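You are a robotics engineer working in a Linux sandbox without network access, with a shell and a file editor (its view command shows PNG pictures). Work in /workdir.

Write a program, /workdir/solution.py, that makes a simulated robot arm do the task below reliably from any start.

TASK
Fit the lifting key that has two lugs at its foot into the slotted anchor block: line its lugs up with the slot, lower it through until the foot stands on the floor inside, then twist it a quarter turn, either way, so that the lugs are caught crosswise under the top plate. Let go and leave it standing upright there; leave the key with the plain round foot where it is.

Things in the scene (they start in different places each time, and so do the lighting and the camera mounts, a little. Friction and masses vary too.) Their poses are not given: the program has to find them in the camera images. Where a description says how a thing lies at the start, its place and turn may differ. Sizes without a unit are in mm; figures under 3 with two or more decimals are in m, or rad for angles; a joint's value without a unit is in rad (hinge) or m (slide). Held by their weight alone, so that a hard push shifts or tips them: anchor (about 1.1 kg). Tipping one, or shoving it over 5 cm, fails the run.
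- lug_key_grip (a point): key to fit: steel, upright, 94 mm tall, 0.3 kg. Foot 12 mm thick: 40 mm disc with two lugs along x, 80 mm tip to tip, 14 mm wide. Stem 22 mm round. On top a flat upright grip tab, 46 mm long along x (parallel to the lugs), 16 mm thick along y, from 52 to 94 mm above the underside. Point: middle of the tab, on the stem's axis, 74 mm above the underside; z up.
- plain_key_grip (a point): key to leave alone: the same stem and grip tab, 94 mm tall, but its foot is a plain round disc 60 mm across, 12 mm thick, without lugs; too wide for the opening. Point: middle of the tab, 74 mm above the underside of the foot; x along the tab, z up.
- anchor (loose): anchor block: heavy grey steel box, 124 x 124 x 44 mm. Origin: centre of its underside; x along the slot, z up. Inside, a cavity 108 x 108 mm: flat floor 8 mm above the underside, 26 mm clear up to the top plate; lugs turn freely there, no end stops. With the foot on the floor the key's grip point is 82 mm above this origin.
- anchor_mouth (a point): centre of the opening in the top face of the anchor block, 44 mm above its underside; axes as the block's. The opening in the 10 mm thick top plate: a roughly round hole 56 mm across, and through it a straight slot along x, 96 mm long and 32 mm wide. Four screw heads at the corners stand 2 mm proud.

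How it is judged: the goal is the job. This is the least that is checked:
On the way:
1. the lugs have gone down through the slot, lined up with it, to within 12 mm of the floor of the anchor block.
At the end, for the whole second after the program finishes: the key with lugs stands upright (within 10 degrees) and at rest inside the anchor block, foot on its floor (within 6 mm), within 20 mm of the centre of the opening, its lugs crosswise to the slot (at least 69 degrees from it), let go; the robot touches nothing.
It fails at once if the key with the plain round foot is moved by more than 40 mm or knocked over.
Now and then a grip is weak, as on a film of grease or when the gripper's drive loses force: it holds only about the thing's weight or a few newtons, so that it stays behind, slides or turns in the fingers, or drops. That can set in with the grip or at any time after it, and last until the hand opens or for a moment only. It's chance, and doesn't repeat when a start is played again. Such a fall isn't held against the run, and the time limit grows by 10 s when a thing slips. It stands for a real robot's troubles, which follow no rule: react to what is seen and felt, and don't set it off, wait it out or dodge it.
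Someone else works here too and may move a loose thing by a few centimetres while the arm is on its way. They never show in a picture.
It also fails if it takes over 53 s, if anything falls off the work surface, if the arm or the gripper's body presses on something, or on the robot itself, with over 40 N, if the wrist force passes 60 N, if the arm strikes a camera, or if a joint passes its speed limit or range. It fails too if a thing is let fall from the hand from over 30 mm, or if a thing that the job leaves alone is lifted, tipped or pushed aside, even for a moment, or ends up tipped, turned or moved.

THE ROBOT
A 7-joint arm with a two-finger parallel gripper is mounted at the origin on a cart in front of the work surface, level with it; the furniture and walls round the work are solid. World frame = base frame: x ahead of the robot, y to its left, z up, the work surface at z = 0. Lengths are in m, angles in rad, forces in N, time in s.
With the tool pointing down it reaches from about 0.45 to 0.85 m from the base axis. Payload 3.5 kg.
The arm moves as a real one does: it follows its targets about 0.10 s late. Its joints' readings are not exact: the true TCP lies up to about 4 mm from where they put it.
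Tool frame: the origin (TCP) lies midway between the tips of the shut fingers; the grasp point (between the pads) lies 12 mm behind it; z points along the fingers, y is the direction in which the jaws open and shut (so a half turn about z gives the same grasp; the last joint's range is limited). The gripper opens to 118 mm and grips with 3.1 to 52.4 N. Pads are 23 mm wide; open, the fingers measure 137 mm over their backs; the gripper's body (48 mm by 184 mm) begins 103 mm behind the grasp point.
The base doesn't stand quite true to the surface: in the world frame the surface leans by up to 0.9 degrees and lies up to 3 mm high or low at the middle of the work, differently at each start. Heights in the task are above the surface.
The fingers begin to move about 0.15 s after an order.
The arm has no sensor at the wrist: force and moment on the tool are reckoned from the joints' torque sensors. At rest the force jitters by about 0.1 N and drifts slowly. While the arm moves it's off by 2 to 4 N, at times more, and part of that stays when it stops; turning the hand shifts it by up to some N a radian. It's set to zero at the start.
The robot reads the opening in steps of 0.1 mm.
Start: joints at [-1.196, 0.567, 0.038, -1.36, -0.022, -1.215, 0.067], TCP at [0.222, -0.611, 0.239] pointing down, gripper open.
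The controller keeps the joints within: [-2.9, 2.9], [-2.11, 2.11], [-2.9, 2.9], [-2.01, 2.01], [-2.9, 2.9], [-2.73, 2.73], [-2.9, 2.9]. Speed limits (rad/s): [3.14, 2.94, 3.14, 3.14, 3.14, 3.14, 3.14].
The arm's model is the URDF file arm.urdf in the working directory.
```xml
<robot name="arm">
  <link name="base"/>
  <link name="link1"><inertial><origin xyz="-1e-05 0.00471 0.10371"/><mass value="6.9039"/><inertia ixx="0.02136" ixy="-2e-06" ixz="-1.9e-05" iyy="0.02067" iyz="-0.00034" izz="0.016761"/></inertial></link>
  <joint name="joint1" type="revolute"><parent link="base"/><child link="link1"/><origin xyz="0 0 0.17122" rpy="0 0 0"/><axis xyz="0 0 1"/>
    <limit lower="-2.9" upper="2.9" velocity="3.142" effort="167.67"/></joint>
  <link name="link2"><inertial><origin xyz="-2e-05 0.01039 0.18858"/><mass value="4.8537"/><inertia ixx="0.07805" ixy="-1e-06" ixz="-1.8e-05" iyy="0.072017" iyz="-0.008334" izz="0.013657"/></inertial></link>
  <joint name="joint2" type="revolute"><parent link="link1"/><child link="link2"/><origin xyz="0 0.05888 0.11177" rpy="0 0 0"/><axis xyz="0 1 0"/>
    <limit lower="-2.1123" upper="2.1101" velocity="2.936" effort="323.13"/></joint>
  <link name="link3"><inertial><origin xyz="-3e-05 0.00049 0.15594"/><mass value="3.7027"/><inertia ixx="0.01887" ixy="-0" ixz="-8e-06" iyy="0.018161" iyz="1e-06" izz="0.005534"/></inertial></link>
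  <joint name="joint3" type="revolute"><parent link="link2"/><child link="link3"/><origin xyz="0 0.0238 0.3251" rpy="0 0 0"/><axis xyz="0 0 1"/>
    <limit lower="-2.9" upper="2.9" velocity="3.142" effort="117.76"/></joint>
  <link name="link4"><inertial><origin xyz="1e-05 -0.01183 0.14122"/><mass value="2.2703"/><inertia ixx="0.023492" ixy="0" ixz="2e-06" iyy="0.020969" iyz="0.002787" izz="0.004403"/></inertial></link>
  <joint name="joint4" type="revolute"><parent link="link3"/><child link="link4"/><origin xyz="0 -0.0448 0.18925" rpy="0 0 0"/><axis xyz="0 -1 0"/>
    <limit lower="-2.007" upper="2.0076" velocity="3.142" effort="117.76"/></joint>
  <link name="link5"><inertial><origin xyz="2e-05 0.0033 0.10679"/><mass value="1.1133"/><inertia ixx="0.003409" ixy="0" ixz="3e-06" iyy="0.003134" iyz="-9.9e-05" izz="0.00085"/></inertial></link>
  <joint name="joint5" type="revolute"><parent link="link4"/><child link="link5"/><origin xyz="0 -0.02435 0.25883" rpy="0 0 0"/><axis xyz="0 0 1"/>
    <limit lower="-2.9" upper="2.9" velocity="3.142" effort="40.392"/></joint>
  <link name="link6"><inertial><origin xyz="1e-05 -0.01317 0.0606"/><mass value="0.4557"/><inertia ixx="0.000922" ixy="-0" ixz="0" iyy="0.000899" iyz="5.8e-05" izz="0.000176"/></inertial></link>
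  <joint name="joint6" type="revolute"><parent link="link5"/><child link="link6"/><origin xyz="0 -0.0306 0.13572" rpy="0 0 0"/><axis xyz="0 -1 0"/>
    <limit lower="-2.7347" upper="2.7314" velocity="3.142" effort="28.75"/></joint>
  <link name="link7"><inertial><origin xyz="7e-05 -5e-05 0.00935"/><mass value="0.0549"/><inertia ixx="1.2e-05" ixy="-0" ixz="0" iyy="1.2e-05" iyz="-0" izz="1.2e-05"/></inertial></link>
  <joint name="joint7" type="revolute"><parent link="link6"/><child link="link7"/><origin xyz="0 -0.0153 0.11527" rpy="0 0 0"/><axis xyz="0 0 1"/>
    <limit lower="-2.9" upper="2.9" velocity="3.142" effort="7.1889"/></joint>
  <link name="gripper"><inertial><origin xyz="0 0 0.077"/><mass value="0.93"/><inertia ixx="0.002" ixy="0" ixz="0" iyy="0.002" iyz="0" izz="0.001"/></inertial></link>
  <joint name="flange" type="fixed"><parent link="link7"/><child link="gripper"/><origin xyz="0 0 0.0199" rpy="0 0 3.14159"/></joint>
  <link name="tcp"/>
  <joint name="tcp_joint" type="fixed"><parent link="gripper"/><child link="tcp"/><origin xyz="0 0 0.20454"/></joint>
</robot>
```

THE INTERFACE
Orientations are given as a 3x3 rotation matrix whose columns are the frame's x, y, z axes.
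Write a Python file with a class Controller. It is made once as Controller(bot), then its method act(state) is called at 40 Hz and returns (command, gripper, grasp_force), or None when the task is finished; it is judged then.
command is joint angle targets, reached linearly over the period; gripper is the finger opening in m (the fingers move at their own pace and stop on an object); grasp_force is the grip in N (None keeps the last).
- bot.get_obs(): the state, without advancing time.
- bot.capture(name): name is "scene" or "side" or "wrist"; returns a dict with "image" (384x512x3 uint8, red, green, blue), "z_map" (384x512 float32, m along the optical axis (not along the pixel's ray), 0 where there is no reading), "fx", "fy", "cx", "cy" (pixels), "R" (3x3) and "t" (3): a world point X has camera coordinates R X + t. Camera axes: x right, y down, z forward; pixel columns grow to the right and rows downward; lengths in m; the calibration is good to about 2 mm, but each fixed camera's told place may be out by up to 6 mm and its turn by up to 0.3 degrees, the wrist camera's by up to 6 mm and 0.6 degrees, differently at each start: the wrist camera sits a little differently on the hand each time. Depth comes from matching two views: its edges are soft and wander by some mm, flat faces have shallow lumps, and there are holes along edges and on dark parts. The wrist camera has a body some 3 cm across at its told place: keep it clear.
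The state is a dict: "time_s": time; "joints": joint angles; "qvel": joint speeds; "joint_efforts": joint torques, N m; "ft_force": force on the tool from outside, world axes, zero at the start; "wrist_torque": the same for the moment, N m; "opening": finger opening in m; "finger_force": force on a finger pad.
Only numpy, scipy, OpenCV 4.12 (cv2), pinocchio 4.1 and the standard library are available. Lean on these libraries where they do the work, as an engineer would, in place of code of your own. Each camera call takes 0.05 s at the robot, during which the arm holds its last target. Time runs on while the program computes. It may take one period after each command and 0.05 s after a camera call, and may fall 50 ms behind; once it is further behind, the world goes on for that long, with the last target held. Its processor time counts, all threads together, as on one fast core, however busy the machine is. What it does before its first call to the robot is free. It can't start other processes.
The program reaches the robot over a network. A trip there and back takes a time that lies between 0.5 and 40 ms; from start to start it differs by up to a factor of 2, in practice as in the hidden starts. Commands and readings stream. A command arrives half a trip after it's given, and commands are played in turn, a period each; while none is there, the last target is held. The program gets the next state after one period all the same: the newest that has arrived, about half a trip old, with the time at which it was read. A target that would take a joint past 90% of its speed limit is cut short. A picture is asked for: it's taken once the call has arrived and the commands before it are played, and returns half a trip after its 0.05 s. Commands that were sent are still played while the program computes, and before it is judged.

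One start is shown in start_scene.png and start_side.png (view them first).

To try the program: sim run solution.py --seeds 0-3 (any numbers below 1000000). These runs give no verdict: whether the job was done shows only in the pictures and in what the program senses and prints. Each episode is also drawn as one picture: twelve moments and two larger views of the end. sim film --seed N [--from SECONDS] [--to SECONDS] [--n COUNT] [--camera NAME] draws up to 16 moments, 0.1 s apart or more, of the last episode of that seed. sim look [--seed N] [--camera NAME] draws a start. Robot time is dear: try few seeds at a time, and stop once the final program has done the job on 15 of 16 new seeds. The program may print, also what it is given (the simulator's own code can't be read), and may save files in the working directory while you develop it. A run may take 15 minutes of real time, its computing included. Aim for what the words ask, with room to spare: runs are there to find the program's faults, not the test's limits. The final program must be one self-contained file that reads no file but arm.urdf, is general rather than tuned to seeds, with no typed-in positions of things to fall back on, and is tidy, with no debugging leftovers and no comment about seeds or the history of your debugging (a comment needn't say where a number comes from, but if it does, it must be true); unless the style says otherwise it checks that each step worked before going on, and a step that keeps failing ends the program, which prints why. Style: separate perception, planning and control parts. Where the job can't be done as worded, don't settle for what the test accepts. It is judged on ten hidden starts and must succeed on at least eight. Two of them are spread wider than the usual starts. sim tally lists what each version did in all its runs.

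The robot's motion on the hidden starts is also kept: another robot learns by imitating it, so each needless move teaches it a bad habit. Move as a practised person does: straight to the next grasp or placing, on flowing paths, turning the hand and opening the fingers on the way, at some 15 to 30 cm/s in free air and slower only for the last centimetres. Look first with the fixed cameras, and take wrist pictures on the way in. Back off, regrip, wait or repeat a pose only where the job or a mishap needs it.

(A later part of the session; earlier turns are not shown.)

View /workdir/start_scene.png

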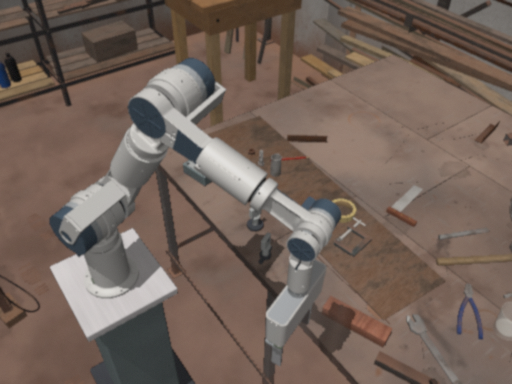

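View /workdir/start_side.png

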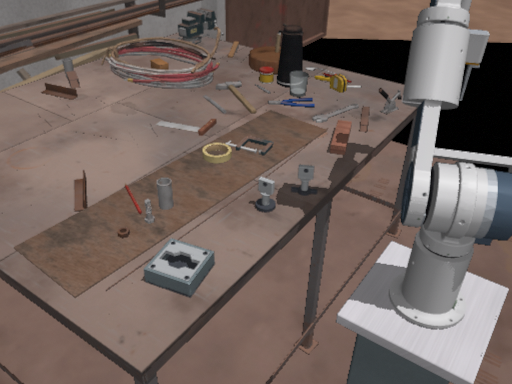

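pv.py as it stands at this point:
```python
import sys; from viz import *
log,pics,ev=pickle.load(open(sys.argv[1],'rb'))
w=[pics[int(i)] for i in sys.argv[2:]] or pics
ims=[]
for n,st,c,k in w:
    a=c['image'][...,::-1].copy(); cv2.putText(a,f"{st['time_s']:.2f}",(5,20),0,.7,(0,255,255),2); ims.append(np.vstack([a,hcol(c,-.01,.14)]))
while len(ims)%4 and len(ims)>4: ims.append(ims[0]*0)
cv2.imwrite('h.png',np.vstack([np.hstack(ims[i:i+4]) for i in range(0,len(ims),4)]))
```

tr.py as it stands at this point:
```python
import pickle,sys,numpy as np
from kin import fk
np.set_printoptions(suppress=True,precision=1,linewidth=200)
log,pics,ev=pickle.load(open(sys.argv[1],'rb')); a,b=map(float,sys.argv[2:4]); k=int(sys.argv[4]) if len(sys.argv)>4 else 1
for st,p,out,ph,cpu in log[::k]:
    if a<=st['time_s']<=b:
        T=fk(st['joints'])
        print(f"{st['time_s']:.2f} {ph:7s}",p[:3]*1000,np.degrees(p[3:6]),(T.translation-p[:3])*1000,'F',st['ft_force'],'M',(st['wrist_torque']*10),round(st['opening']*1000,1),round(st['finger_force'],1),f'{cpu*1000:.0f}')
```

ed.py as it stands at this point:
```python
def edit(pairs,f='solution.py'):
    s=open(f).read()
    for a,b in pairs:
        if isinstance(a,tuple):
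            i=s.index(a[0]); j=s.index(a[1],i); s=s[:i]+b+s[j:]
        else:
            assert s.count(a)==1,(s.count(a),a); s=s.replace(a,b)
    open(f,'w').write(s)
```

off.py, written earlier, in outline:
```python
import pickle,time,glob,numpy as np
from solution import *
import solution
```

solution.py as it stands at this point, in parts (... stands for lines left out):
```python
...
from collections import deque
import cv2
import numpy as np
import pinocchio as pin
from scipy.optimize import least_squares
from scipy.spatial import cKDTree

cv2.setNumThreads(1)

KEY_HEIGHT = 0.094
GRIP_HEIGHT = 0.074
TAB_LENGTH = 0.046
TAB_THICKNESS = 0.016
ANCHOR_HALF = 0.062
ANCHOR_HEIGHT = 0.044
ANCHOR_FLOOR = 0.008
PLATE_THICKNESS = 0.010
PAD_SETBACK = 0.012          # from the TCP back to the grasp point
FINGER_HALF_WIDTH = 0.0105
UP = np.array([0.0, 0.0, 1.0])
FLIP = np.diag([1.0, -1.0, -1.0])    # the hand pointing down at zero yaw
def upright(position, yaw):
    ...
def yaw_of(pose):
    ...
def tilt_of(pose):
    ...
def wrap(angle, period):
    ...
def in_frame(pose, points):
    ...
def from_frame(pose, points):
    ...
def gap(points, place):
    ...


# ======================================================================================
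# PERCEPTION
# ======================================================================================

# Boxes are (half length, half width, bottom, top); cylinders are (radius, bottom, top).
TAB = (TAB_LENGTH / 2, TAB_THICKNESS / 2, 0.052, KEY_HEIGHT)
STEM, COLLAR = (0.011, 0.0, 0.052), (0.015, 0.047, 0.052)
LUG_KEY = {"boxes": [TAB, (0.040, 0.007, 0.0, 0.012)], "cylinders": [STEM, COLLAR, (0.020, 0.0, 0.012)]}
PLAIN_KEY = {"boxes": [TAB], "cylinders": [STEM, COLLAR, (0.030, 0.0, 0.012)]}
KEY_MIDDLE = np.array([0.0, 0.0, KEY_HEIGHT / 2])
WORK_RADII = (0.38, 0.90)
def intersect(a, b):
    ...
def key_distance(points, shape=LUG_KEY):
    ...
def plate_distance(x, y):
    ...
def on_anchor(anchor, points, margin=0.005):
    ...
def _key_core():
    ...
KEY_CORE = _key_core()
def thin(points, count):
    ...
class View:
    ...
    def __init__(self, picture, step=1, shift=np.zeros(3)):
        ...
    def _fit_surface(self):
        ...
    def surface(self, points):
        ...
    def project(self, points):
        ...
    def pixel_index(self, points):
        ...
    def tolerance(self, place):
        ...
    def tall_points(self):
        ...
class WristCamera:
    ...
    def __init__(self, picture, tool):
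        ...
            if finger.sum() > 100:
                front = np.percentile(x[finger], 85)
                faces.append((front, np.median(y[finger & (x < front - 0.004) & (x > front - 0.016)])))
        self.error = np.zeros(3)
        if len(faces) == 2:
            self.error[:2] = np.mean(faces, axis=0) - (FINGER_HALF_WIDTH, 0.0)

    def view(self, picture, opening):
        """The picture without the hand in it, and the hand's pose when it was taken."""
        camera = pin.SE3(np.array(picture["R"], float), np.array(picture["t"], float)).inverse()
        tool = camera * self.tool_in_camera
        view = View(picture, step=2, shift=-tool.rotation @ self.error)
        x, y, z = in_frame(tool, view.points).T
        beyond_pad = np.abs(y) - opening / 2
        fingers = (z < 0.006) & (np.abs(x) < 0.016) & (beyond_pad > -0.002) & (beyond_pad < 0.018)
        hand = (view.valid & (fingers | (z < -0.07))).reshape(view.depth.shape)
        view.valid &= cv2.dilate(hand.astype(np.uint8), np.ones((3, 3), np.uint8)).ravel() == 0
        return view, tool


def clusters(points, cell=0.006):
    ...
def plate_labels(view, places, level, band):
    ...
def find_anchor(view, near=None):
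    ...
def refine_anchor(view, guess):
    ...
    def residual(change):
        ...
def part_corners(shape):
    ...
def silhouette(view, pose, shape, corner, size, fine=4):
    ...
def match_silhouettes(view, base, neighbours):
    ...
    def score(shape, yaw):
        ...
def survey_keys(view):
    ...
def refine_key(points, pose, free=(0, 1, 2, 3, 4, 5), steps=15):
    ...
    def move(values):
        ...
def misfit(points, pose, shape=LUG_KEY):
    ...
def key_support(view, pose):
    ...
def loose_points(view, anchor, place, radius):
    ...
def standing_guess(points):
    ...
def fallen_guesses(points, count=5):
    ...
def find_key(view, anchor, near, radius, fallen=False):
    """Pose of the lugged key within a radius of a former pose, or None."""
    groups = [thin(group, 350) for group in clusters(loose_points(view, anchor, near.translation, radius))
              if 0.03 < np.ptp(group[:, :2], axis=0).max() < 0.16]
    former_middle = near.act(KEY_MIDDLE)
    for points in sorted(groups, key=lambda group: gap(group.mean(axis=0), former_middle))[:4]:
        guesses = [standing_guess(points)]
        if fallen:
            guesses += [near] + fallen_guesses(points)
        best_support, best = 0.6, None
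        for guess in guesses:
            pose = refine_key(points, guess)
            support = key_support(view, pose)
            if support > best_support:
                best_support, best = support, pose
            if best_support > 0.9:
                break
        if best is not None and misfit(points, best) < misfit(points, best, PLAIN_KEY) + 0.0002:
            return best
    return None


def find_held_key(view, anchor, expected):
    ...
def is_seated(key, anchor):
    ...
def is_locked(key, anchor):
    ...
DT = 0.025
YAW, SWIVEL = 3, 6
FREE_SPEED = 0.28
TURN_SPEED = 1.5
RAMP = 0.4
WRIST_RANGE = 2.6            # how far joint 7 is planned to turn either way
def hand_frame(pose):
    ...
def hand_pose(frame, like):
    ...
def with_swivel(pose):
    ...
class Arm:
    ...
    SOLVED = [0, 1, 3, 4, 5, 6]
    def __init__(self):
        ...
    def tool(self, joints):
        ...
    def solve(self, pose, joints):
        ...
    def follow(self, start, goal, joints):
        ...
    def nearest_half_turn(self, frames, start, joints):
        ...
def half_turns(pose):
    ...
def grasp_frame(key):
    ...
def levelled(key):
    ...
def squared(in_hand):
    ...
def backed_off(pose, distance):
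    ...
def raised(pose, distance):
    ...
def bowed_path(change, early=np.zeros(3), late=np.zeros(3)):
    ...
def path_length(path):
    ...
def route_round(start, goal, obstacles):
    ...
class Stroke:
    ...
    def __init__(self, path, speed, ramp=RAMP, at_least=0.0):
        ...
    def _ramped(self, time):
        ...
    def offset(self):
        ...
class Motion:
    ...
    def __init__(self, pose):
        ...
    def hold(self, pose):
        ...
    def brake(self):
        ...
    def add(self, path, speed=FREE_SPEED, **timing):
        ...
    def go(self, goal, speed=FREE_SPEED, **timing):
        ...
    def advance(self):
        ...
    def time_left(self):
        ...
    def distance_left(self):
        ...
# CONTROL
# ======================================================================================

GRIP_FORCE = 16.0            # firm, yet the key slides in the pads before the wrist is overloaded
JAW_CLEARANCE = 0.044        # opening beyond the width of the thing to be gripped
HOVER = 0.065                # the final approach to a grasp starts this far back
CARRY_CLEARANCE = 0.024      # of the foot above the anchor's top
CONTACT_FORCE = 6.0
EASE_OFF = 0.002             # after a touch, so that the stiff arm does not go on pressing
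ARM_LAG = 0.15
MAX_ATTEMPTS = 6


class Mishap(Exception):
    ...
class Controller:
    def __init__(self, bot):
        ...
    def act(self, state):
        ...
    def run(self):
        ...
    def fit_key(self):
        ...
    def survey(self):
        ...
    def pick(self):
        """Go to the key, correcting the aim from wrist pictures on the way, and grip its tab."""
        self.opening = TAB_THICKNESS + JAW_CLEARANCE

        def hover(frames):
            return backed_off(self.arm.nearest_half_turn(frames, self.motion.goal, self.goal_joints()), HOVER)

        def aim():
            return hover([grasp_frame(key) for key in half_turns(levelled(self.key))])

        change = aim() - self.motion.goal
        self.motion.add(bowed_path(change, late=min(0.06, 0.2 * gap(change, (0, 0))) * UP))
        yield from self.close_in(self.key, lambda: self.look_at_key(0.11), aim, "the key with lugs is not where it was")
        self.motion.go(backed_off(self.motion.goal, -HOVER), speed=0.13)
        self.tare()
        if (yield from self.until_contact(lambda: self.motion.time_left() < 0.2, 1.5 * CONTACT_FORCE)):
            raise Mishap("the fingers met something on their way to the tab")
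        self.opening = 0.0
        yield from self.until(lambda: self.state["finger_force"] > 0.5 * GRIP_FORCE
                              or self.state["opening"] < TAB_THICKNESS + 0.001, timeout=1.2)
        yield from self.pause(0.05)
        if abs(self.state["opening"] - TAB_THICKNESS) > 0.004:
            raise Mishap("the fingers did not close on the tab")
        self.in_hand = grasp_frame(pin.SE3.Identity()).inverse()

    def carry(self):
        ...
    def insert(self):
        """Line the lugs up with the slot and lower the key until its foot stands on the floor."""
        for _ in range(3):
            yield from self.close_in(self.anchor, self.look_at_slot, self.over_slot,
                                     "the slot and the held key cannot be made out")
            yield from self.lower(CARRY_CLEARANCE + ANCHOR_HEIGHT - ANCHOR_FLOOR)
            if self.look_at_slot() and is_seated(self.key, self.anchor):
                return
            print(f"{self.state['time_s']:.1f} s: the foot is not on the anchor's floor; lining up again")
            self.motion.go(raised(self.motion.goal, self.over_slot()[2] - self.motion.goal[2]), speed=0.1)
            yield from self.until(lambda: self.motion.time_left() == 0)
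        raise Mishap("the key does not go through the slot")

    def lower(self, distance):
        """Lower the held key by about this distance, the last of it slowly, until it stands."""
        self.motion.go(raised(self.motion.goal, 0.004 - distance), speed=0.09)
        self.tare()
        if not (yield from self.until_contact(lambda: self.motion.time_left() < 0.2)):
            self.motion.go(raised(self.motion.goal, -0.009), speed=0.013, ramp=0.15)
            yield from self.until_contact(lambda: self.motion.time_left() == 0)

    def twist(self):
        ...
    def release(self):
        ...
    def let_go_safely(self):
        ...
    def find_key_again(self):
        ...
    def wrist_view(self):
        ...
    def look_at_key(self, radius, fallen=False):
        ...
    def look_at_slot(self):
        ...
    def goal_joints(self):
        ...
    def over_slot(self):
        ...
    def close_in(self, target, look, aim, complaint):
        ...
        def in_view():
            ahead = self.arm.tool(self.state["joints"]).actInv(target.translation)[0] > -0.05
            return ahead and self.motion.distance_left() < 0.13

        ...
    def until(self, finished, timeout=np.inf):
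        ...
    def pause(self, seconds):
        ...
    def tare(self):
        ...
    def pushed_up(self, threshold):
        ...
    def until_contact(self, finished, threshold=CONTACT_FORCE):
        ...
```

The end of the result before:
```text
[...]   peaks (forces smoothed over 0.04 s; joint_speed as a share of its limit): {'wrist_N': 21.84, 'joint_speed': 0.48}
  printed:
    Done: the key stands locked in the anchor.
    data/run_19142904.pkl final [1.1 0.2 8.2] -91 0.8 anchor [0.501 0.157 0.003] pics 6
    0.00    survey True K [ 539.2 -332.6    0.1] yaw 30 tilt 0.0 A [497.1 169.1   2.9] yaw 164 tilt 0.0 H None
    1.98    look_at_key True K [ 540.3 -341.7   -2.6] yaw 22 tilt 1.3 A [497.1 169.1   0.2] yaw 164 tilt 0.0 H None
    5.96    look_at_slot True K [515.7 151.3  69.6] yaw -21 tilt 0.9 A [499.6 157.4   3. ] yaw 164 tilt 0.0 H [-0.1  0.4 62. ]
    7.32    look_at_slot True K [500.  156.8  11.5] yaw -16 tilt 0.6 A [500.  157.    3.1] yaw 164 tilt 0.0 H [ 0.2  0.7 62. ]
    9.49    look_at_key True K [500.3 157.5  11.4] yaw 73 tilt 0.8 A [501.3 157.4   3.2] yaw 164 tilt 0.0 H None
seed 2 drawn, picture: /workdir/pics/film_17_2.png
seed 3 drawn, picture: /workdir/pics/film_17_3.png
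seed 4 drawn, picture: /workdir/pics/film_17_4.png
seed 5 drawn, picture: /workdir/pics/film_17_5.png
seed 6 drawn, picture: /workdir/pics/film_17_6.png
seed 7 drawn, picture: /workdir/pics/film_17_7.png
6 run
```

```bash
cd /workdir; python3 pv.py data/run_19132407.pkl 2 3 4 5; python3 tr.py data/run_19142541.pkl 3.2 5.2 2; python3 tr.py data/run_19132407.pkl 1.2 2 4;python3 tr.py data/run_19142541.pkl 1.4 2 4; python3 tr.py data/run_19130554.pkl 6.6 8.6 2
```

View /workdir/h.png

```text
3.21 pick    [ 508.2 -281.8   58.4] [-31.   0.   0.] [ 0.3 -0.   8.5] F [ 0.9 -0.5 -0.2] M [-0.1  0.5  0.7] 60.0 0.0 0
3.26 pick    [ 508.2 -281.8   56.9] [-31.   0.   0.] [-0.   0.1  5.3] F [ 1.  -0.6 -0.1] M [-0.   0.6  0.9] 60.0 0.0 0
3.31 pick    [ 508.2 -281.8   56.3] [-31.   0.   0.] [-0.2  0.2  2.6] F [ 1.2 -0.8  0.4] M [-0.3  1.   1.1] 60.0 0.0 0
3.36 pick    [ 508.2 -281.8   56.3] [-31.   0.   0.] [-0.2  0.2  0.7] F [ 1.7 -0.4  0.5] M [-0.4  1.1  1.3] 59.2 0.0 0
3.41 pick    [ 508.2 -281.8   56.3] [-31.   0.   0.] [-0.1  0.2 -0.1] F [ 2.  -0.3  0.5] M [-0.3  1.2  1.5] 52.2 0.0 0
3.46 pick    [ 508.2 -281.8   56.3] [-31.   0.   0.] [ 0.   0.1 -0.2] F [ 2.2 -0.6  0.9] M [-0.3  1.1  1.5] 42.1 0.0 0
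3.51 pick    [ 508.2 -281.8   56.3] [-31.   0.   0.] [ 0.1  0.  -0.2] F [ 2.1 -0.7  1. ] M [-0.3  1.2  1.6] 31.1 0.0 0
3.56 pick    [ 508.2 -281.8   56.3] [-31.   0.   0.] [ 0.1  0.  -0.2] F [ 2.  -0.8  0.9] M [-0.3  1.3  1.6] 19.7 0.0 0
3.61 pick    [ 508.2 -281.8   56.3] [-31.   0.   0.] [ 0.1  0.  -0.3] F [ 2.1 -1.5  0.5] M [-0.7  0.3  1.7] 16.0 15.9 0
3.66 carry   [ 508.2 -281.8   56.4] [-31.   0.   0.] [ 0.1  0.  -0.4] F [ 2.4 -1.3  0.8] M [-0.2  0.5  1.6] 16.0 15.9 0
3.71 carry   [ 508.2 -281.8   57.3] [-31.   0.   0.] [ 0.1  0.1 -1.3] F [ 2.2 -1.   0.8] M [-0.3  0.7  1.8] 16.0 15.9 0
3.76 carry   [ 508.2 -281.8   59.6] [-31.   0.   0.] [ 0.1  0.1 -3.6] F [2.3 0.1 1.8] M [ 2.  -0.1  1.6] 16.0 15.4 0
3.81 carry   [ 508.2 -281.8   63.8] [-31.   0.   0.] [ 0.1  0.1 -7.8] F [ 2.4 -0.1  1.8] M [1.5 0.3 1.6] 16.0 15.1 0
3.86 carry   [ 508.2 -281.8   69.9] [-31.   0.   0.] [  0.1   0.1 -13.7] F [ 2.5 -0.5 -1.1] M [0.6 0.5 1.6] 16.0 15.1 0
3.91 carry   [ 508.2 -281.8   77.7] [-31.   0.   0.] [ -1.    0.7 -19.7] F [ 2.9 -0.4 -1.1] M [ 0.2 -0.3  1.3] 16.0 15.1 0
3.96 carry   [ 508.2 -281.8   86.7] [-31.   0.   0.] [ -3.4   1.8 -24.6] F [ 1.3 -0.  -1.8] M [1.1 0.1 1. ] 16.0 15.1 0
4.01 carry   [ 508.2 -281.8   96.2] [-31.   0.   0.] [ -4.6   2.4 -27.1] F [ 1.8  0.2 -1.8] M [1.4 0.5 1.4] 16.0 15.1 0
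4.06 carry   [ 508.2 -281.8  105.3] [-31.   0.   0.] [ -4.    2.  -27.1] F [ 2.3 -1.2 -1.6] M [-0.2  1.4  1.8] 15.8 15.1 0
4.11 insert  [ 508.2 -281.8  113.4] [-31.   0.   0.] [ -3.3   1.7 -25.2] F [ 2.2 -1.  -0.1] M [-1.3  1.9  1.8] 15.0 14.5 0
4.16 let_go_safely [ 508.2 -281.8  120.8] [-31.   0.   0.] [ -2.8   1.4 -22.7] F [ 0.9 -1.2  0.9] M [0.1 0.6 1.2] 5.3 0.0 0
4.21 let_go_safely [ 508.3 -281.8  126.1] [-30.9   0.    0. ] [ -2.4   1.2 -19. ] F [-0.2  0.4  1.9] M [-1.1  0.5 -0.3] 1.8 0.0 0
4.26 let_go_safely [ 508.3 -281.8  128.5] [-30.9   0.    0. ] [ -2.2   1.1 -13.4] F [1.1 0.1 1.6] M [-0.7  0.8  0.5] 0.6 0.0 0
4.31 let_go_safely [ 508.3 -281.8  128.9] [-30.9   0.    0. ] [-1.9  0.9 -7.3] F [1.4 0.3 1.7] M [-0.7  1.1  0.8] 1.3 0.0 0
4.36 let_go_safely [ 508.3 -281.8  128.9] [-30.9   0.    0. ] [-1.3  0.6 -2.8] F [2.2 0.4 2. ] M [-0.9  1.4  1.1] 8.3 0.0 0
4.41 let_go_safely [ 508.3 -281.8  128.9] [-30.9   0.    0. ] [-0.8  0.4 -0.9] F [3.2 0.6 2.2] M [-1.1  1.9  1.7] 18.4 0.0 0
4.46 find_key_again [ 508.3 -281.8  129. ] [-30.9   0.    0. ] [-0.8  0.4 -0.6] F [2.9 0.8 1.4] M [-1.3  1.9  1.4] 29.4 0.0 0
4.51 find_key_again [ 508.3 -281.8  130.3] [-30.9   0.    0. ] [-0.9  0.4 -1.8] F [2.9 0.9 1.3] M [-1.2  1.9  1.5] 40.8 0.0 0
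4.56 find_key_again [ 508.3 -281.8  132.1] [-30.9   0.    0. ] [-0.8  0.4 -3.5] F [3.  0.9 1.7] M [-1.5  2.1  1.4] 51.8 0.0 0
4.61 find_key_again [ 508.3 -281.8  132.5] [-30.9   0.    0. ] [-0.9  0.4 -3.5] F [3.  0.8 1.6] M [-1.4  2.   1.5] 57.1 0.0 0
4.66 find_key_again [ 508.3 -281.8  132.5] [-30.9   0.    0. ] [-0.9  0.4 -2.7] F [2.9 0.8 1.6] M [-1.3  2.   1.5] 59.0 0.0 0
4.71 find_key_again [ 508.3 -281.8  132.5] [-30.9   0.    0. ] [-0.6  0.3 -1.8] F [3.2 0.5 1.9] M [-1.2  2.1  1.7] 59.6 0.0 0
4.76 find_key_again [ 508.3 -281.8  132.5] [-30.9   0.    0. ] [-0.4  0.2 -1.2] F [3.2 0.7 1.6] M [-1.2  2.   1.6] 59.9 0.0 0
4.87 pick    [ 508.2 -281.8  132. ] [-30.9   0.    0. ] [-0.2  0.2 -0.1] F [3.5 0.7 1.5] M [-1.2  2.1  1.8] 60.0 0.0 0
4.98 pick    [ 507.9 -282.2  129.2] [-30.8   0.    0. ] [0.1 0.6 2.8] F [3.5 0.6 1.4] M [-1.3  2.1  1.9] 60.0 0.0 0
5.03 pick    [ 507.4 -282.8  124.3] [-31.2   0.    0. ] [0.6 1.2 7.6] F [3.3 0.8 1.4] M [-1.2  2.1  1.8] 60.0 0.0 1
5.08 pick    [ 507.2 -283.1  119.9] [-32.2   0.    0. ] [ 0.9  1.4 12.1] F [2.8 1.1 1.4] M [-0.9  2.7  1.8] 60.0 0.0 0
5.13 pick    [ 507.3 -283.1  116.5] [-33.4   0.    0. ] [ 2.9  0.4 14.7] F [3.  0.4 2.4] M [-1.2  2.   1.7] 60.0 0.0 0
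5.18 pick    [ 507.3 -283.   112.7] [-34.1   0.    0. ] [ 4.5 -0.4 15.6] F [3.3 0.2 2.2] M [-1.4  1.5  1.5] 60.0 0.0 0
1.24 pick    [ 359.4 -427.9  208.6] [-65.3   0.    0. ] [-18.5 -26.8   3.6] F [-0.7 -1.3 -1.1] M [-0.3  0.7 -0.5] 60.0 0.0 0
1.34 pick    [ 376.1 -405.8  205. ] [-64.7   0.    0. ] [-18.4 -26.7   4.3] F [-0.4 -1.1 -1.5] M [-0.1  0.5 -0.3] 60.0 0.0 0
1.44 pick    [ 392.8 -383.7  200.7] [-64.1   0.    0. ] [-18.3 -26.6   5.1] F [ 0.2 -1.  -1.6] M [ 0.   0.1 -0. ] 60.0 0.0 0
1.54 pick    [ 409.3 -361.7  195.4] [-63.5   0.    0. ] [-18.1 -26.4   6.1] F [-0.5 -2.7 -2.2] M [-0.7  0.5 -0.4] 60.0 0.0 0
1.64 pick    [ 425.7 -339.9  189.1] [-62.9   0.    0. ] [-17.9 -26.1   7.8] F [-1.9 -0.8 -2.5] M [ 0.4  1.4 -0.9] 60.0 0.0 0
1.74 pick    [ 442.  -318.4  181.6] [-62.4   0.    0. ] [-17.3 -26.   11.4] F [-1.6 -1.9 -1. ] M [-0.4  1.3 -0.9] 60.0 0.0 0
1.84 pick    [ 458.  -297.2  172.7] [-61.8   0.    0. ] [-16.7 -25.7  14.3] F [-0.3 -2.3 -1.7] M [-0.5  0.4 -0.3] 60.0 0.0 0
1.99 pick    [ 473.6 -276.5  162.4] [-61.7   0.    0. ] [-12.8 -19.8  13.4] F [ 0.2 -2.1 -2.5] M [-0.3  0.2  0. ] 60.0 0.0 0
1.42 pick    [ 396.6 -389.1  187.9] [-44.8   0.    0. ] [-20.6 -26.9   6.9] F [ 1.4 -0.  -1.1] M [ 0.5 -0.2  0.5] 60.0 0.0 0
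1.52 pick    [ 413.3 -367.9  180.6] [-42.3   0.    0. ] [-20.4 -26.7   8.5] F [ 1.1 -0.6 -0.1] M [0.3 0.4 0.9] 60.0 0.0 0
1.62 pick    [ 429.8 -347.   172.1] [-39.9   0.    0. ] [-19.8 -26.5  12.1] F [ 0.4  0.  -0.2] M [0.3 0.  0.2] 60.0 0.0 0
1.78 pick    [ 446.  -326.7  162.3] [-37.6   0.    0. ] [-11.7 -16.   11.4] F [-0.6  0.9 -1.9] M [ 1.6 -1.6 -0.5] 60.0 0.0 1
1.88 pick    [ 460.6 -309.1  151.6] [-35.6   0.    0. ] [-17.4 -23.   15.8] F [-0.7 -1.4 -0.7] M [ 0.2 -0.1  0.2] 60.0 0.0 0
1.98 pick    [ 473.6 -294.6  140.3] [-33.9   0.    0. ] [-16.1 -20.1  16.9] F [ 1.1  0.9 -0.4] M [0.3 0.2 0.4] 60.0 0.0 0
6.62 lower   [548.7 191.5  67.4] [1. 0. 0.] [-0.  -0.1  1.8] F [ 5.2 -1.9 -0.6] M [-3.6 -7.1  2.7] 16.0 16.0 0
6.67 lower   [548.7 191.5  66.8] [1. 0. 0.] [ 0.1 -0.   1.7] F [ 5.5 -2.  -0.8] M [-3.5 -7.7  2.8] 16.0 16.0 0
6.72 lower   [548.7 191.5  66.1] [1. 0. 0.] [0.1 0.  1.8] F [ 5.8 -2.1 -0.8] M [-3.7 -8.   2.9] 16.0 16.0 0
6.78 lower   [548.7 191.5  65.5] [1. 0. 0.] [0.2 0.1 2. ] F [ 5.8 -2.  -0.6] M [-3.6 -8.1  2.9] 16.0 16.0 0
6.83 lower   [548.7 191.5  64.8] [1. 0. 0.] [0.2 0.1 2. ] F [ 6.  -1.8 -0.4] M [-3.4 -8.3  2.9] 16.0 16.0 0
6.88 lower   [548.7 191.5  64.2] [1. 0. 0.] [0.1 0.1 2. ] F [ 6.2 -2.1 -0.8] M [-3.8 -8.5  3.1] 16.0 16.0 0
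6.97 twist   [548.7 191.5  68. ] [1.1 0.  0. ] [ 0.3  0.2 -2.2] F [ 3.6 -1.1 23.4] M [-1.9 -2.7  2.9] 16.0 16.0 0
7.03 twist   [548.7 191.5  68.4] [1.7 0.  0. ] [ 0.2  0.2 -2.7] F [ 3.5 -1.  23.6] M [-1.8 -2.6  2.9] 16.0 16.0 0
7.08 twist   [548.7 191.5  68.8] [3.3 0.  0. ] [ 0.3  0.2 -3. ] F [ 3.5 -1.1 23.6] M [-2.  -2.6  2.2] 16.0 16.0 0
7.12 twist   [548.7 191.5  69.2] [6. 0. 0.] [ 0.3  0.1 -3.4] F [ 6.6 -2.1 13.3] M [-4.5 -8.7  2.7] 16.0 16.0 0
7.17 twist   [548.6 191.6  69.6] [9.7 0.  0. ] [ 0.3  0.1 -3.8] F [ 6.8 -1.9 11.3] M [-4.4 -9.1  3. ] 16.0 16.0 0
7.22 twist   [548.6 191.6  70. ] [13.9  0.   0. ] [ 0.4  0.1 -4.2] F [ 7.  -1.6  7.9] M [-3.4 -9.4  3.1] 16.0 16.0 0
7.28 twist   [548.5 191.6  70.3] [18.2  0.   0. ] [ 0.4  0.1 -4.4] F [ 7.3 -1.   3.7] M [-2.  -9.9  3.6] 16.0 16.0 0
7.33 twist   [548.5 191.7  70.3] [22.5  0.   0. ] [ 0.4  0.1 -4.4] F [ 8.3 -0.1  0.2] M [ -0.5 -11.5   3.7] 16.0 16.0 0
7.38 twist   [548.4 191.7  70.3] [26.8  0.   0. ] [ 0.5 -0.  -4.4] F [ 8.3  0.4 -0.6] M [  0.2 -11.9   3.7] 16.0 16.0 0
7.42 twist   [548.4 191.8  70.3] [31.1  0.   0. ] [ 0.5 -0.1 -4.3] F [ 7.3  0.4 -1.2] M [  0.5 -10.8   3.5] 16.0 16.0 0
7.47 twist   [548.4 191.8  70.3] [35.4  0.   0. ] [ 0.5 -0.1 -4.4] F [ 7.7 -0.3 -1.7] M [ -0.2 -11.5   4. ] 16.0 16.0 0
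7.53 twist   [548.3 191.9  70.3] [39.7  0.   0. ] [ 0.6 -0.1 -4.3] F [ 7.1  0.6 -1.7] M [  1.7 -10.7   3.5] 16.0 16.0 0
7.58 twist   [548.3 191.9  70.3] [44.  0.  0.] [ 0.7 -0.2 -4.3] F [ 7.2  0.9 -1.3] M [  2.2 -11.    3.7] 16.0 16.0 0
7.62 twist   [548.2 192.   70.3] [48.3  0.   0. ] [ 0.7 -0.2 -4.3] F [ 8.1  0.9 -1.4] M [  2.8 -12.5   4.2] 16.0 16.0 0
7.67 twist   [548.2 192.   70.3] [52.6  0.   0. ] [ 0.8 -0.3 -4.3] F [ 7.7  1.3 -1.5] M [  3.6 -11.9   3.9] 16.0 16.0 0
7.72 twist   [548.1 192.1  70.3] [56.9  0.   0. ] [ 0.8 -0.3 -4.3] F [ 8.5  2.  -0.7] M [  4.9 -13.2   4.4] 16.0 16.0 0
7.78 twist   [548.1 192.1  70.3] [61.2  0.   0. ] [ 0.9 -0.4 -4.3] F [ 9.1  2.2 -0.6] M [  5.8 -14.1   4.8] 16.0 16.0 0
7.83 twist   [548.  192.2  70.3] [65.5  0.   0. ] [ 0.9 -0.4 -4.3] F [10.3  2.6  0.4] M [  6.1 -15.6   5.5] 16.0 16.0 0
7.88 twist   [548.  192.2  70.3] [69.8  0.   0. ] [ 1.  -0.4 -4.3] F [10.6  3.6  1. ] M [  7.8 -16.1   5.8] 16.0 16.0 0
7.92 twist   [548.  192.2  70.3] [74.1  0.   0. ] [ 1.  -0.5 -4.3] F [9.6 4.3 0.2] M [  7.7 -14.6   5.5] 16.0 16.0 0
7.97 twist   [547.9 192.3  70.3] [78.4  0.   0. ] [ 1.  -0.5 -4.2] F [ 9.   3.9 -3. ] M [  6.2 -13.6   5.7] 16.0 16.0 0
8.03 twist   [547.9 192.3  70.3] [82.5  0.   0. ] [ 1.1 -0.6 -4.2] F [ 9.4  4.4 -2.6] M [  6.9 -14.3   6. ] 16.0 16.0 0
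8.07 twist   [547.8 192.4  70.3] [86.1  0.   0. ] [ 1.1 -0.6 -4.2] F [ 9.4  4.4 -2.5] M [  7.3 -14.2   6. ] 16.0 16.0 0
8.12 twist   [547.8 192.4  70.3] [88.7  0.   0. ] [ 1.2 -0.6 -4.2] F [ 9.   4.  -2.3] M [  7.2 -13.5   5.6] 16.0 16.0 0
8.18 twist   [547.8 192.4  70.3] [90.3  0.   0. ] [ 1.2 -0.6 -4.2] F [ 9.6  4.8 -1.8] M [  8.3 -14.8   6.1] 16.0 16.0 0
8.22 release [547.8 192.4  70.3] [90.8  0.   0. ] [ 1.2 -0.6 -4.2] F [10.1  6.1 -1.2] M [ 10.2 -15.4   6.6] 16.0 16.0 0
8.28 release [547.8 192.4  70.3] [90.9  0.   0. ] [ 1.2 -0.6 -4.1] F [10.   6.  -0.5] M [ 10.1 -15.3   6.3] 16.0 16.0 0
8.32 release [547.8 192.4  70.3] [90.9  0.   0. ] [ 1.2 -0.7 -4.1] F [ 9.4  6.1 -0.1] M [ 10.2 -14.7   6.1] 16.0 16.0 0
8.38 release [547.8 192.4  70.3] [90.9  0.   0. ] [ 1.1 -0.7 -3.9] F [ 9.7  6.4 -0.7] M [  9.7 -14.5   6.5] 17.6 0.1 0
8.43 release [547.8 192.4  70.4] [90.9  0.   0. ] [ 0.7 -1.1 -3.5] F [ 9.   6.1 -0.5] M [  9.5 -13.7   6.4] 25.3 0.0 0
8.47 release [547.8 192.4  71.4] [90.9  0.   0. ] [ 0.6 -1.2 -3.7] F [ 9.1  6.1 -0.7] M [  9.5 -13.4   6.3] 35.5 0.0 1
8.53 release [547.8 192.4  73.8] [90.9  0.   0. ] [ 0.5 -1.3 -5.3] F [ 9.3  6.1 -1.1] M [  9.7 -13.6   6.3] 46.7 0.0 0
8.57 release [547.8 192.4  78.1] [90.9  0.   0. ] [ 0.1 -1.5 -8.4] F [ 9.4  5.8 -1.4] M [  9.3 -13.8   6.3] 55.2 0.0 0
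```

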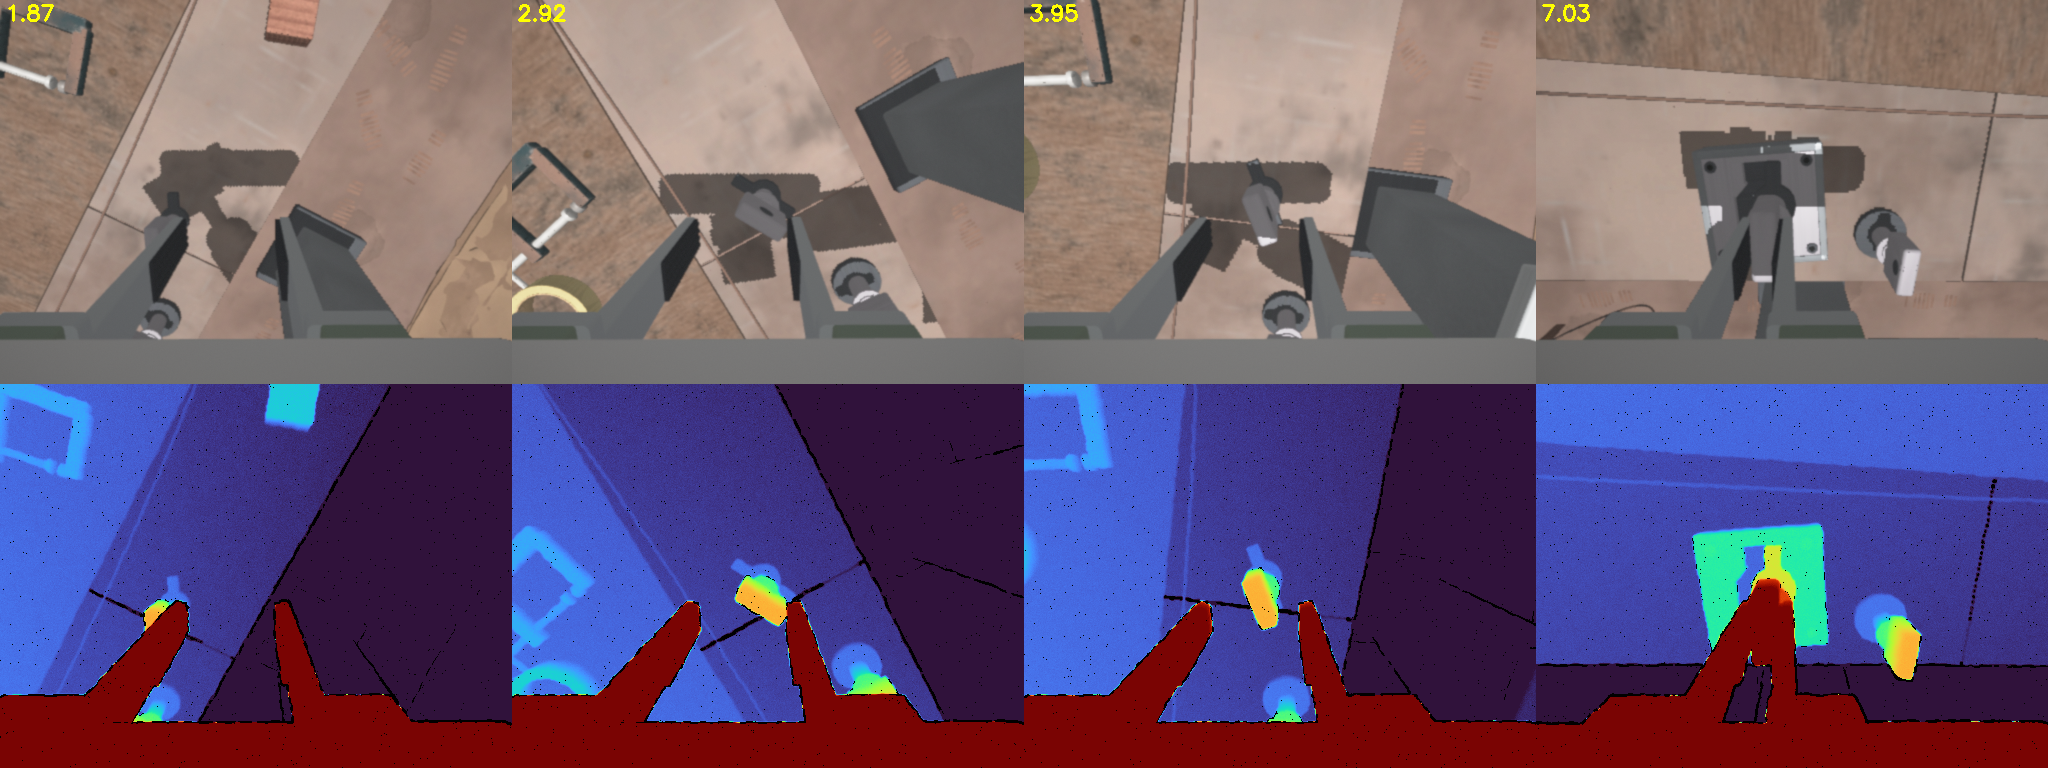

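```bash
cd /workdir; python3 - <<'E'
from ed import edit
edit([
('''    def view(self, picture, opening):''','''    def sees_past_fingers(self, tool, point):
        """Whether a point would show above the fingertips in the picture."""
        target, tips = (self.tool_in_camera.act(p) for p in (tool.actInv(point), np.zeros(3)))
        return target[1] / target[2] < tips[1] / tips[2]

    def view(self, picture, opening):'''),
('''            ahead = self.arm.tool(self.state["joints"]).actInv(target.translation)[0] > -0.05
            return ahead and self.motion.distance_left() < 0.13
''','''            tool = self.arm.tool(self.state["joints"])
            return self.motion.distance_left() < 0.13 and self.wrist.sees_past_fingers(tool, target)
'''),
('''        yield from self.close_in(self.key, lambda: self.look_at_key(0.11), aim, "the key with lugs is not where it was")''',
'''        yield from self.close_in(self.key.act(1.3 * KEY_HEIGHT * UP), lambda: self.look_at_key(0.11), aim,
                                 "the key with lugs is not where it was")'''),
("self.close_in(self.anchor, self.look","self.close_in(self.anchor.translation, self.look"),
("speed=0.013","speed=0.011"),("CONTACT_FORCE = 6.0","CONTACT_FORCE = 5.0"),("1.5 * CONTACT_FORCE","2 * CONTACT_FORCE"),
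('''        guesses = [standing_guess(points)]
        if fallen:
            guesses += [near] + fallen_guesses(points)
        best_support, best = 0.6, None
''','''        guesses = [standing_guess(points), near] + (fallen_guesses(points) if fallen else [])
        best_support, best = 0.7, None
'''),
("1.3 * KEY_HEIGHT","KEY_HEIGHT"),
("(tool.actInv(point), np.zeros(3))","(tool.actInv(point), np.array([FINGER_HALF_WIDTH, 0, 0]))"),
])
E
cat > rep.py <<'E'
import sys,pickle,numpy as np, solution as S
from solution import *; from off import f
for fn in sys.argv[1:]:
    log,pics,ev=pickle.load(open(fn,'rb')); arm=Arm(); w=WristCamera(pics[0][2],arm.tool(pics[0][1]['joints']))
    v=View(pics[1][2]); a=find_anchor(v); k=survey_keys(v)[0]; print(fn)
    for n,st,c,i in pics[2:]:
        v,tool=w.view(c,st['opening']); a=find_anchor(v,a) or a
        if st['opening']<.03: 
            kk=find_held_key(v,a,tool*grasp_frame(pin.SE3.Identity()).inverse())
        else: kk=find_key(v,a,k,.11)
        if kk is None: print('  ',st['time_s'],None); continue
        k=kk; P=loose_points(v,a,k.translation,.05); _,seen=v.pixel_index(from_frame(k,KEY_CORE))
        print('  ',round(st['time_s'],2),round(st['opening'],3),f(k),'sup %.2f seen %.2f mis %.4f %.4f'%(key_support(v,k),seen.mean(),misfit(P,k),misfit(P,k,PLAIN_KEY)))
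E
python3 rep.py data/run_19132407.pkl data/run_19015092.pkl data/run_19142541.pkl data/run_19143112.pkl | sed 's/np.float64//g'
```

```text
data/run_19132407.pkl
   1.8667 None
   2.92 0.06 (array([ 0.5054, -0.22  , -0.0014]), (-63.4), (1.1)) sup 0.98 seen 0.98 mis 0.0009 0.0012
   3.95 0.06 (array([ 0.5043, -0.2202, -0.0017]), (-63.4), (0.7)) sup 0.99 seen 1.00 mis 0.0009 0.0012
   7.03 0.016 (array([0.5138, 0.0478, 0.0648]), (-0.0), (0.6)) sup 0.99 seen 0.75 mis 0.0009 0.0014
   8.38 0.016 (array([0.5036, 0.0605, 0.0078]), (4.2), (0.8)) sup 0.99 seen 0.79 mis 0.0007 0.0012
   10.56 0.06 (array([0.5015, 0.0598, 0.0077]), (-86.2), (0.8)) sup 0.93 seen 0.99 mis 0.0013 0.0014
data/run_19015092.pkl
   1.4333 None
   1.93 0.06 (array([ 0.4918, -0.3422,  0.0004]), (85.7), (0.5)) sup 0.98 seen 0.99 mis 0.0009 0.0013
   2.24 0.06 (array([ 0.4908, -0.3413,  0.0002]), (85.9), (0.9)) sup 0.98 seen 1.00 mis 0.0009 0.0013
   5.92 0.016 (array([0.5979, 0.0476, 0.0627]), (-39.0), (0.9)) sup 0.99 seen 0.74 mis 0.0011 0.0015
   6.4 0.016 (array([0.5109, 0.1205, 0.063 ]), (-28.7), (0.7)) sup 0.99 seen 0.80 mis 0.0009 0.0014
   6.6 0.016 (array([0.4913, 0.1332, 0.063 ]), (-26.9), (0.7)) sup 0.98 seen 0.76 mis 0.0010 0.0014
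   7.91 0.016 (array([0.494 , 0.1256, 0.0127]), (-28.0), (0.1)) sup 0.99 seen 0.78 mis 0.0007 0.0012
   10.18 0.06 (array([0.4935, 0.1266, 0.0126]), (13.9), (1.4)) sup 0.95 seen 0.99 mis 0.0013 0.0014
   10.18 0.06 (array([0.4938, 0.1266, 0.0124]), (15.9), (1.1)) sup 0.94 seen 0.99 mis 0.0012 0.0013
   13.22 0.06 (array([0.4944, 0.1266, 0.0125]), (62.7), (0.9)) sup 0.94 seen 0.99 mis 0.0012 0.0012
data/run_19142541.pkl
   1.67 0.06 (array([ 0.4923, -0.2727, -0.0062]), (-31.3), (0.6)) sup 1.00 seen 0.99 mis 0.0010 0.0013
   2.16 0.06 (array([ 0.508 , -0.2823, -0.0058]), (-29.7), (0.5)) sup 0.98 seen 0.99 mis 0.0011 0.0014
   2.42 0.06 (array([ 0.5069, -0.2818, -0.0057]), (-31.0), (1.0)) sup 0.99 seen 0.99 mis 0.0012 0.0015
   4.78 0.06 (array([ 0.5067, -0.2829, -0.0058]), (-30.0), (0.4)) sup 0.99 seen 0.98 mis 0.0011 0.0014
   4.89 0.06 (array([ 0.5066, -0.2832, -0.0057]), (-34.3), (0.6)) sup 0.98 seen 0.99 mis 0.0011 0.0013
   8.78 0.016 (array([0.5389, 0.1476, 0.0671]), (-22.1), (0.9)) sup 0.99 seen 0.75 mis 0.0011 0.0015
   10.17 0.016 (array([0.5163, 0.1565, 0.0069]), (-24.4), (0.2)) sup 0.98 seen 0.75 mis 0.0007 0.0012
   12.38 0.06 (array([0.5166, 0.1567, 0.0069]), (62.7), (1.2)) sup 0.95 seen 0.99 mis 0.0012 0.0013
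data/run_19143112.pkl
   1.89 0.06 (array([ 0.4471, -0.1566,  0.0065]), (-3.0), (0.6)) sup 1.00 seen 1.00 mis 0.0008 0.0012
   2.37 0.06 (array([ 0.4464, -0.1575,  0.0063]), (-3.1), (0.9)) sup 0.99 seen 0.98 mis 0.0010 0.0013
   5.14 0.016 (array([0.4717, 0.0677, 0.0773]), (-5.6), (1.1)) sup 0.99 seen 0.79 mis 0.0011 0.0015
   5.65 0.016 (array([0.49  , 0.18  , 0.0767]), (-7.4), (0.7)) sup 0.99 seen 0.76 mis 0.0011 0.0015
   7.03 0.016 (array([0.4945, 0.2123, 0.0147]), (-7.6), (0.9)) sup 1.00 seen 0.75 mis 0.0007 0.0012
   9.2 0.06 (array([0.4953, 0.2103, 0.0147]), (80.9), (0.8)) sup 0.93 seen 1.00 mis 0.0011 0.0012
```

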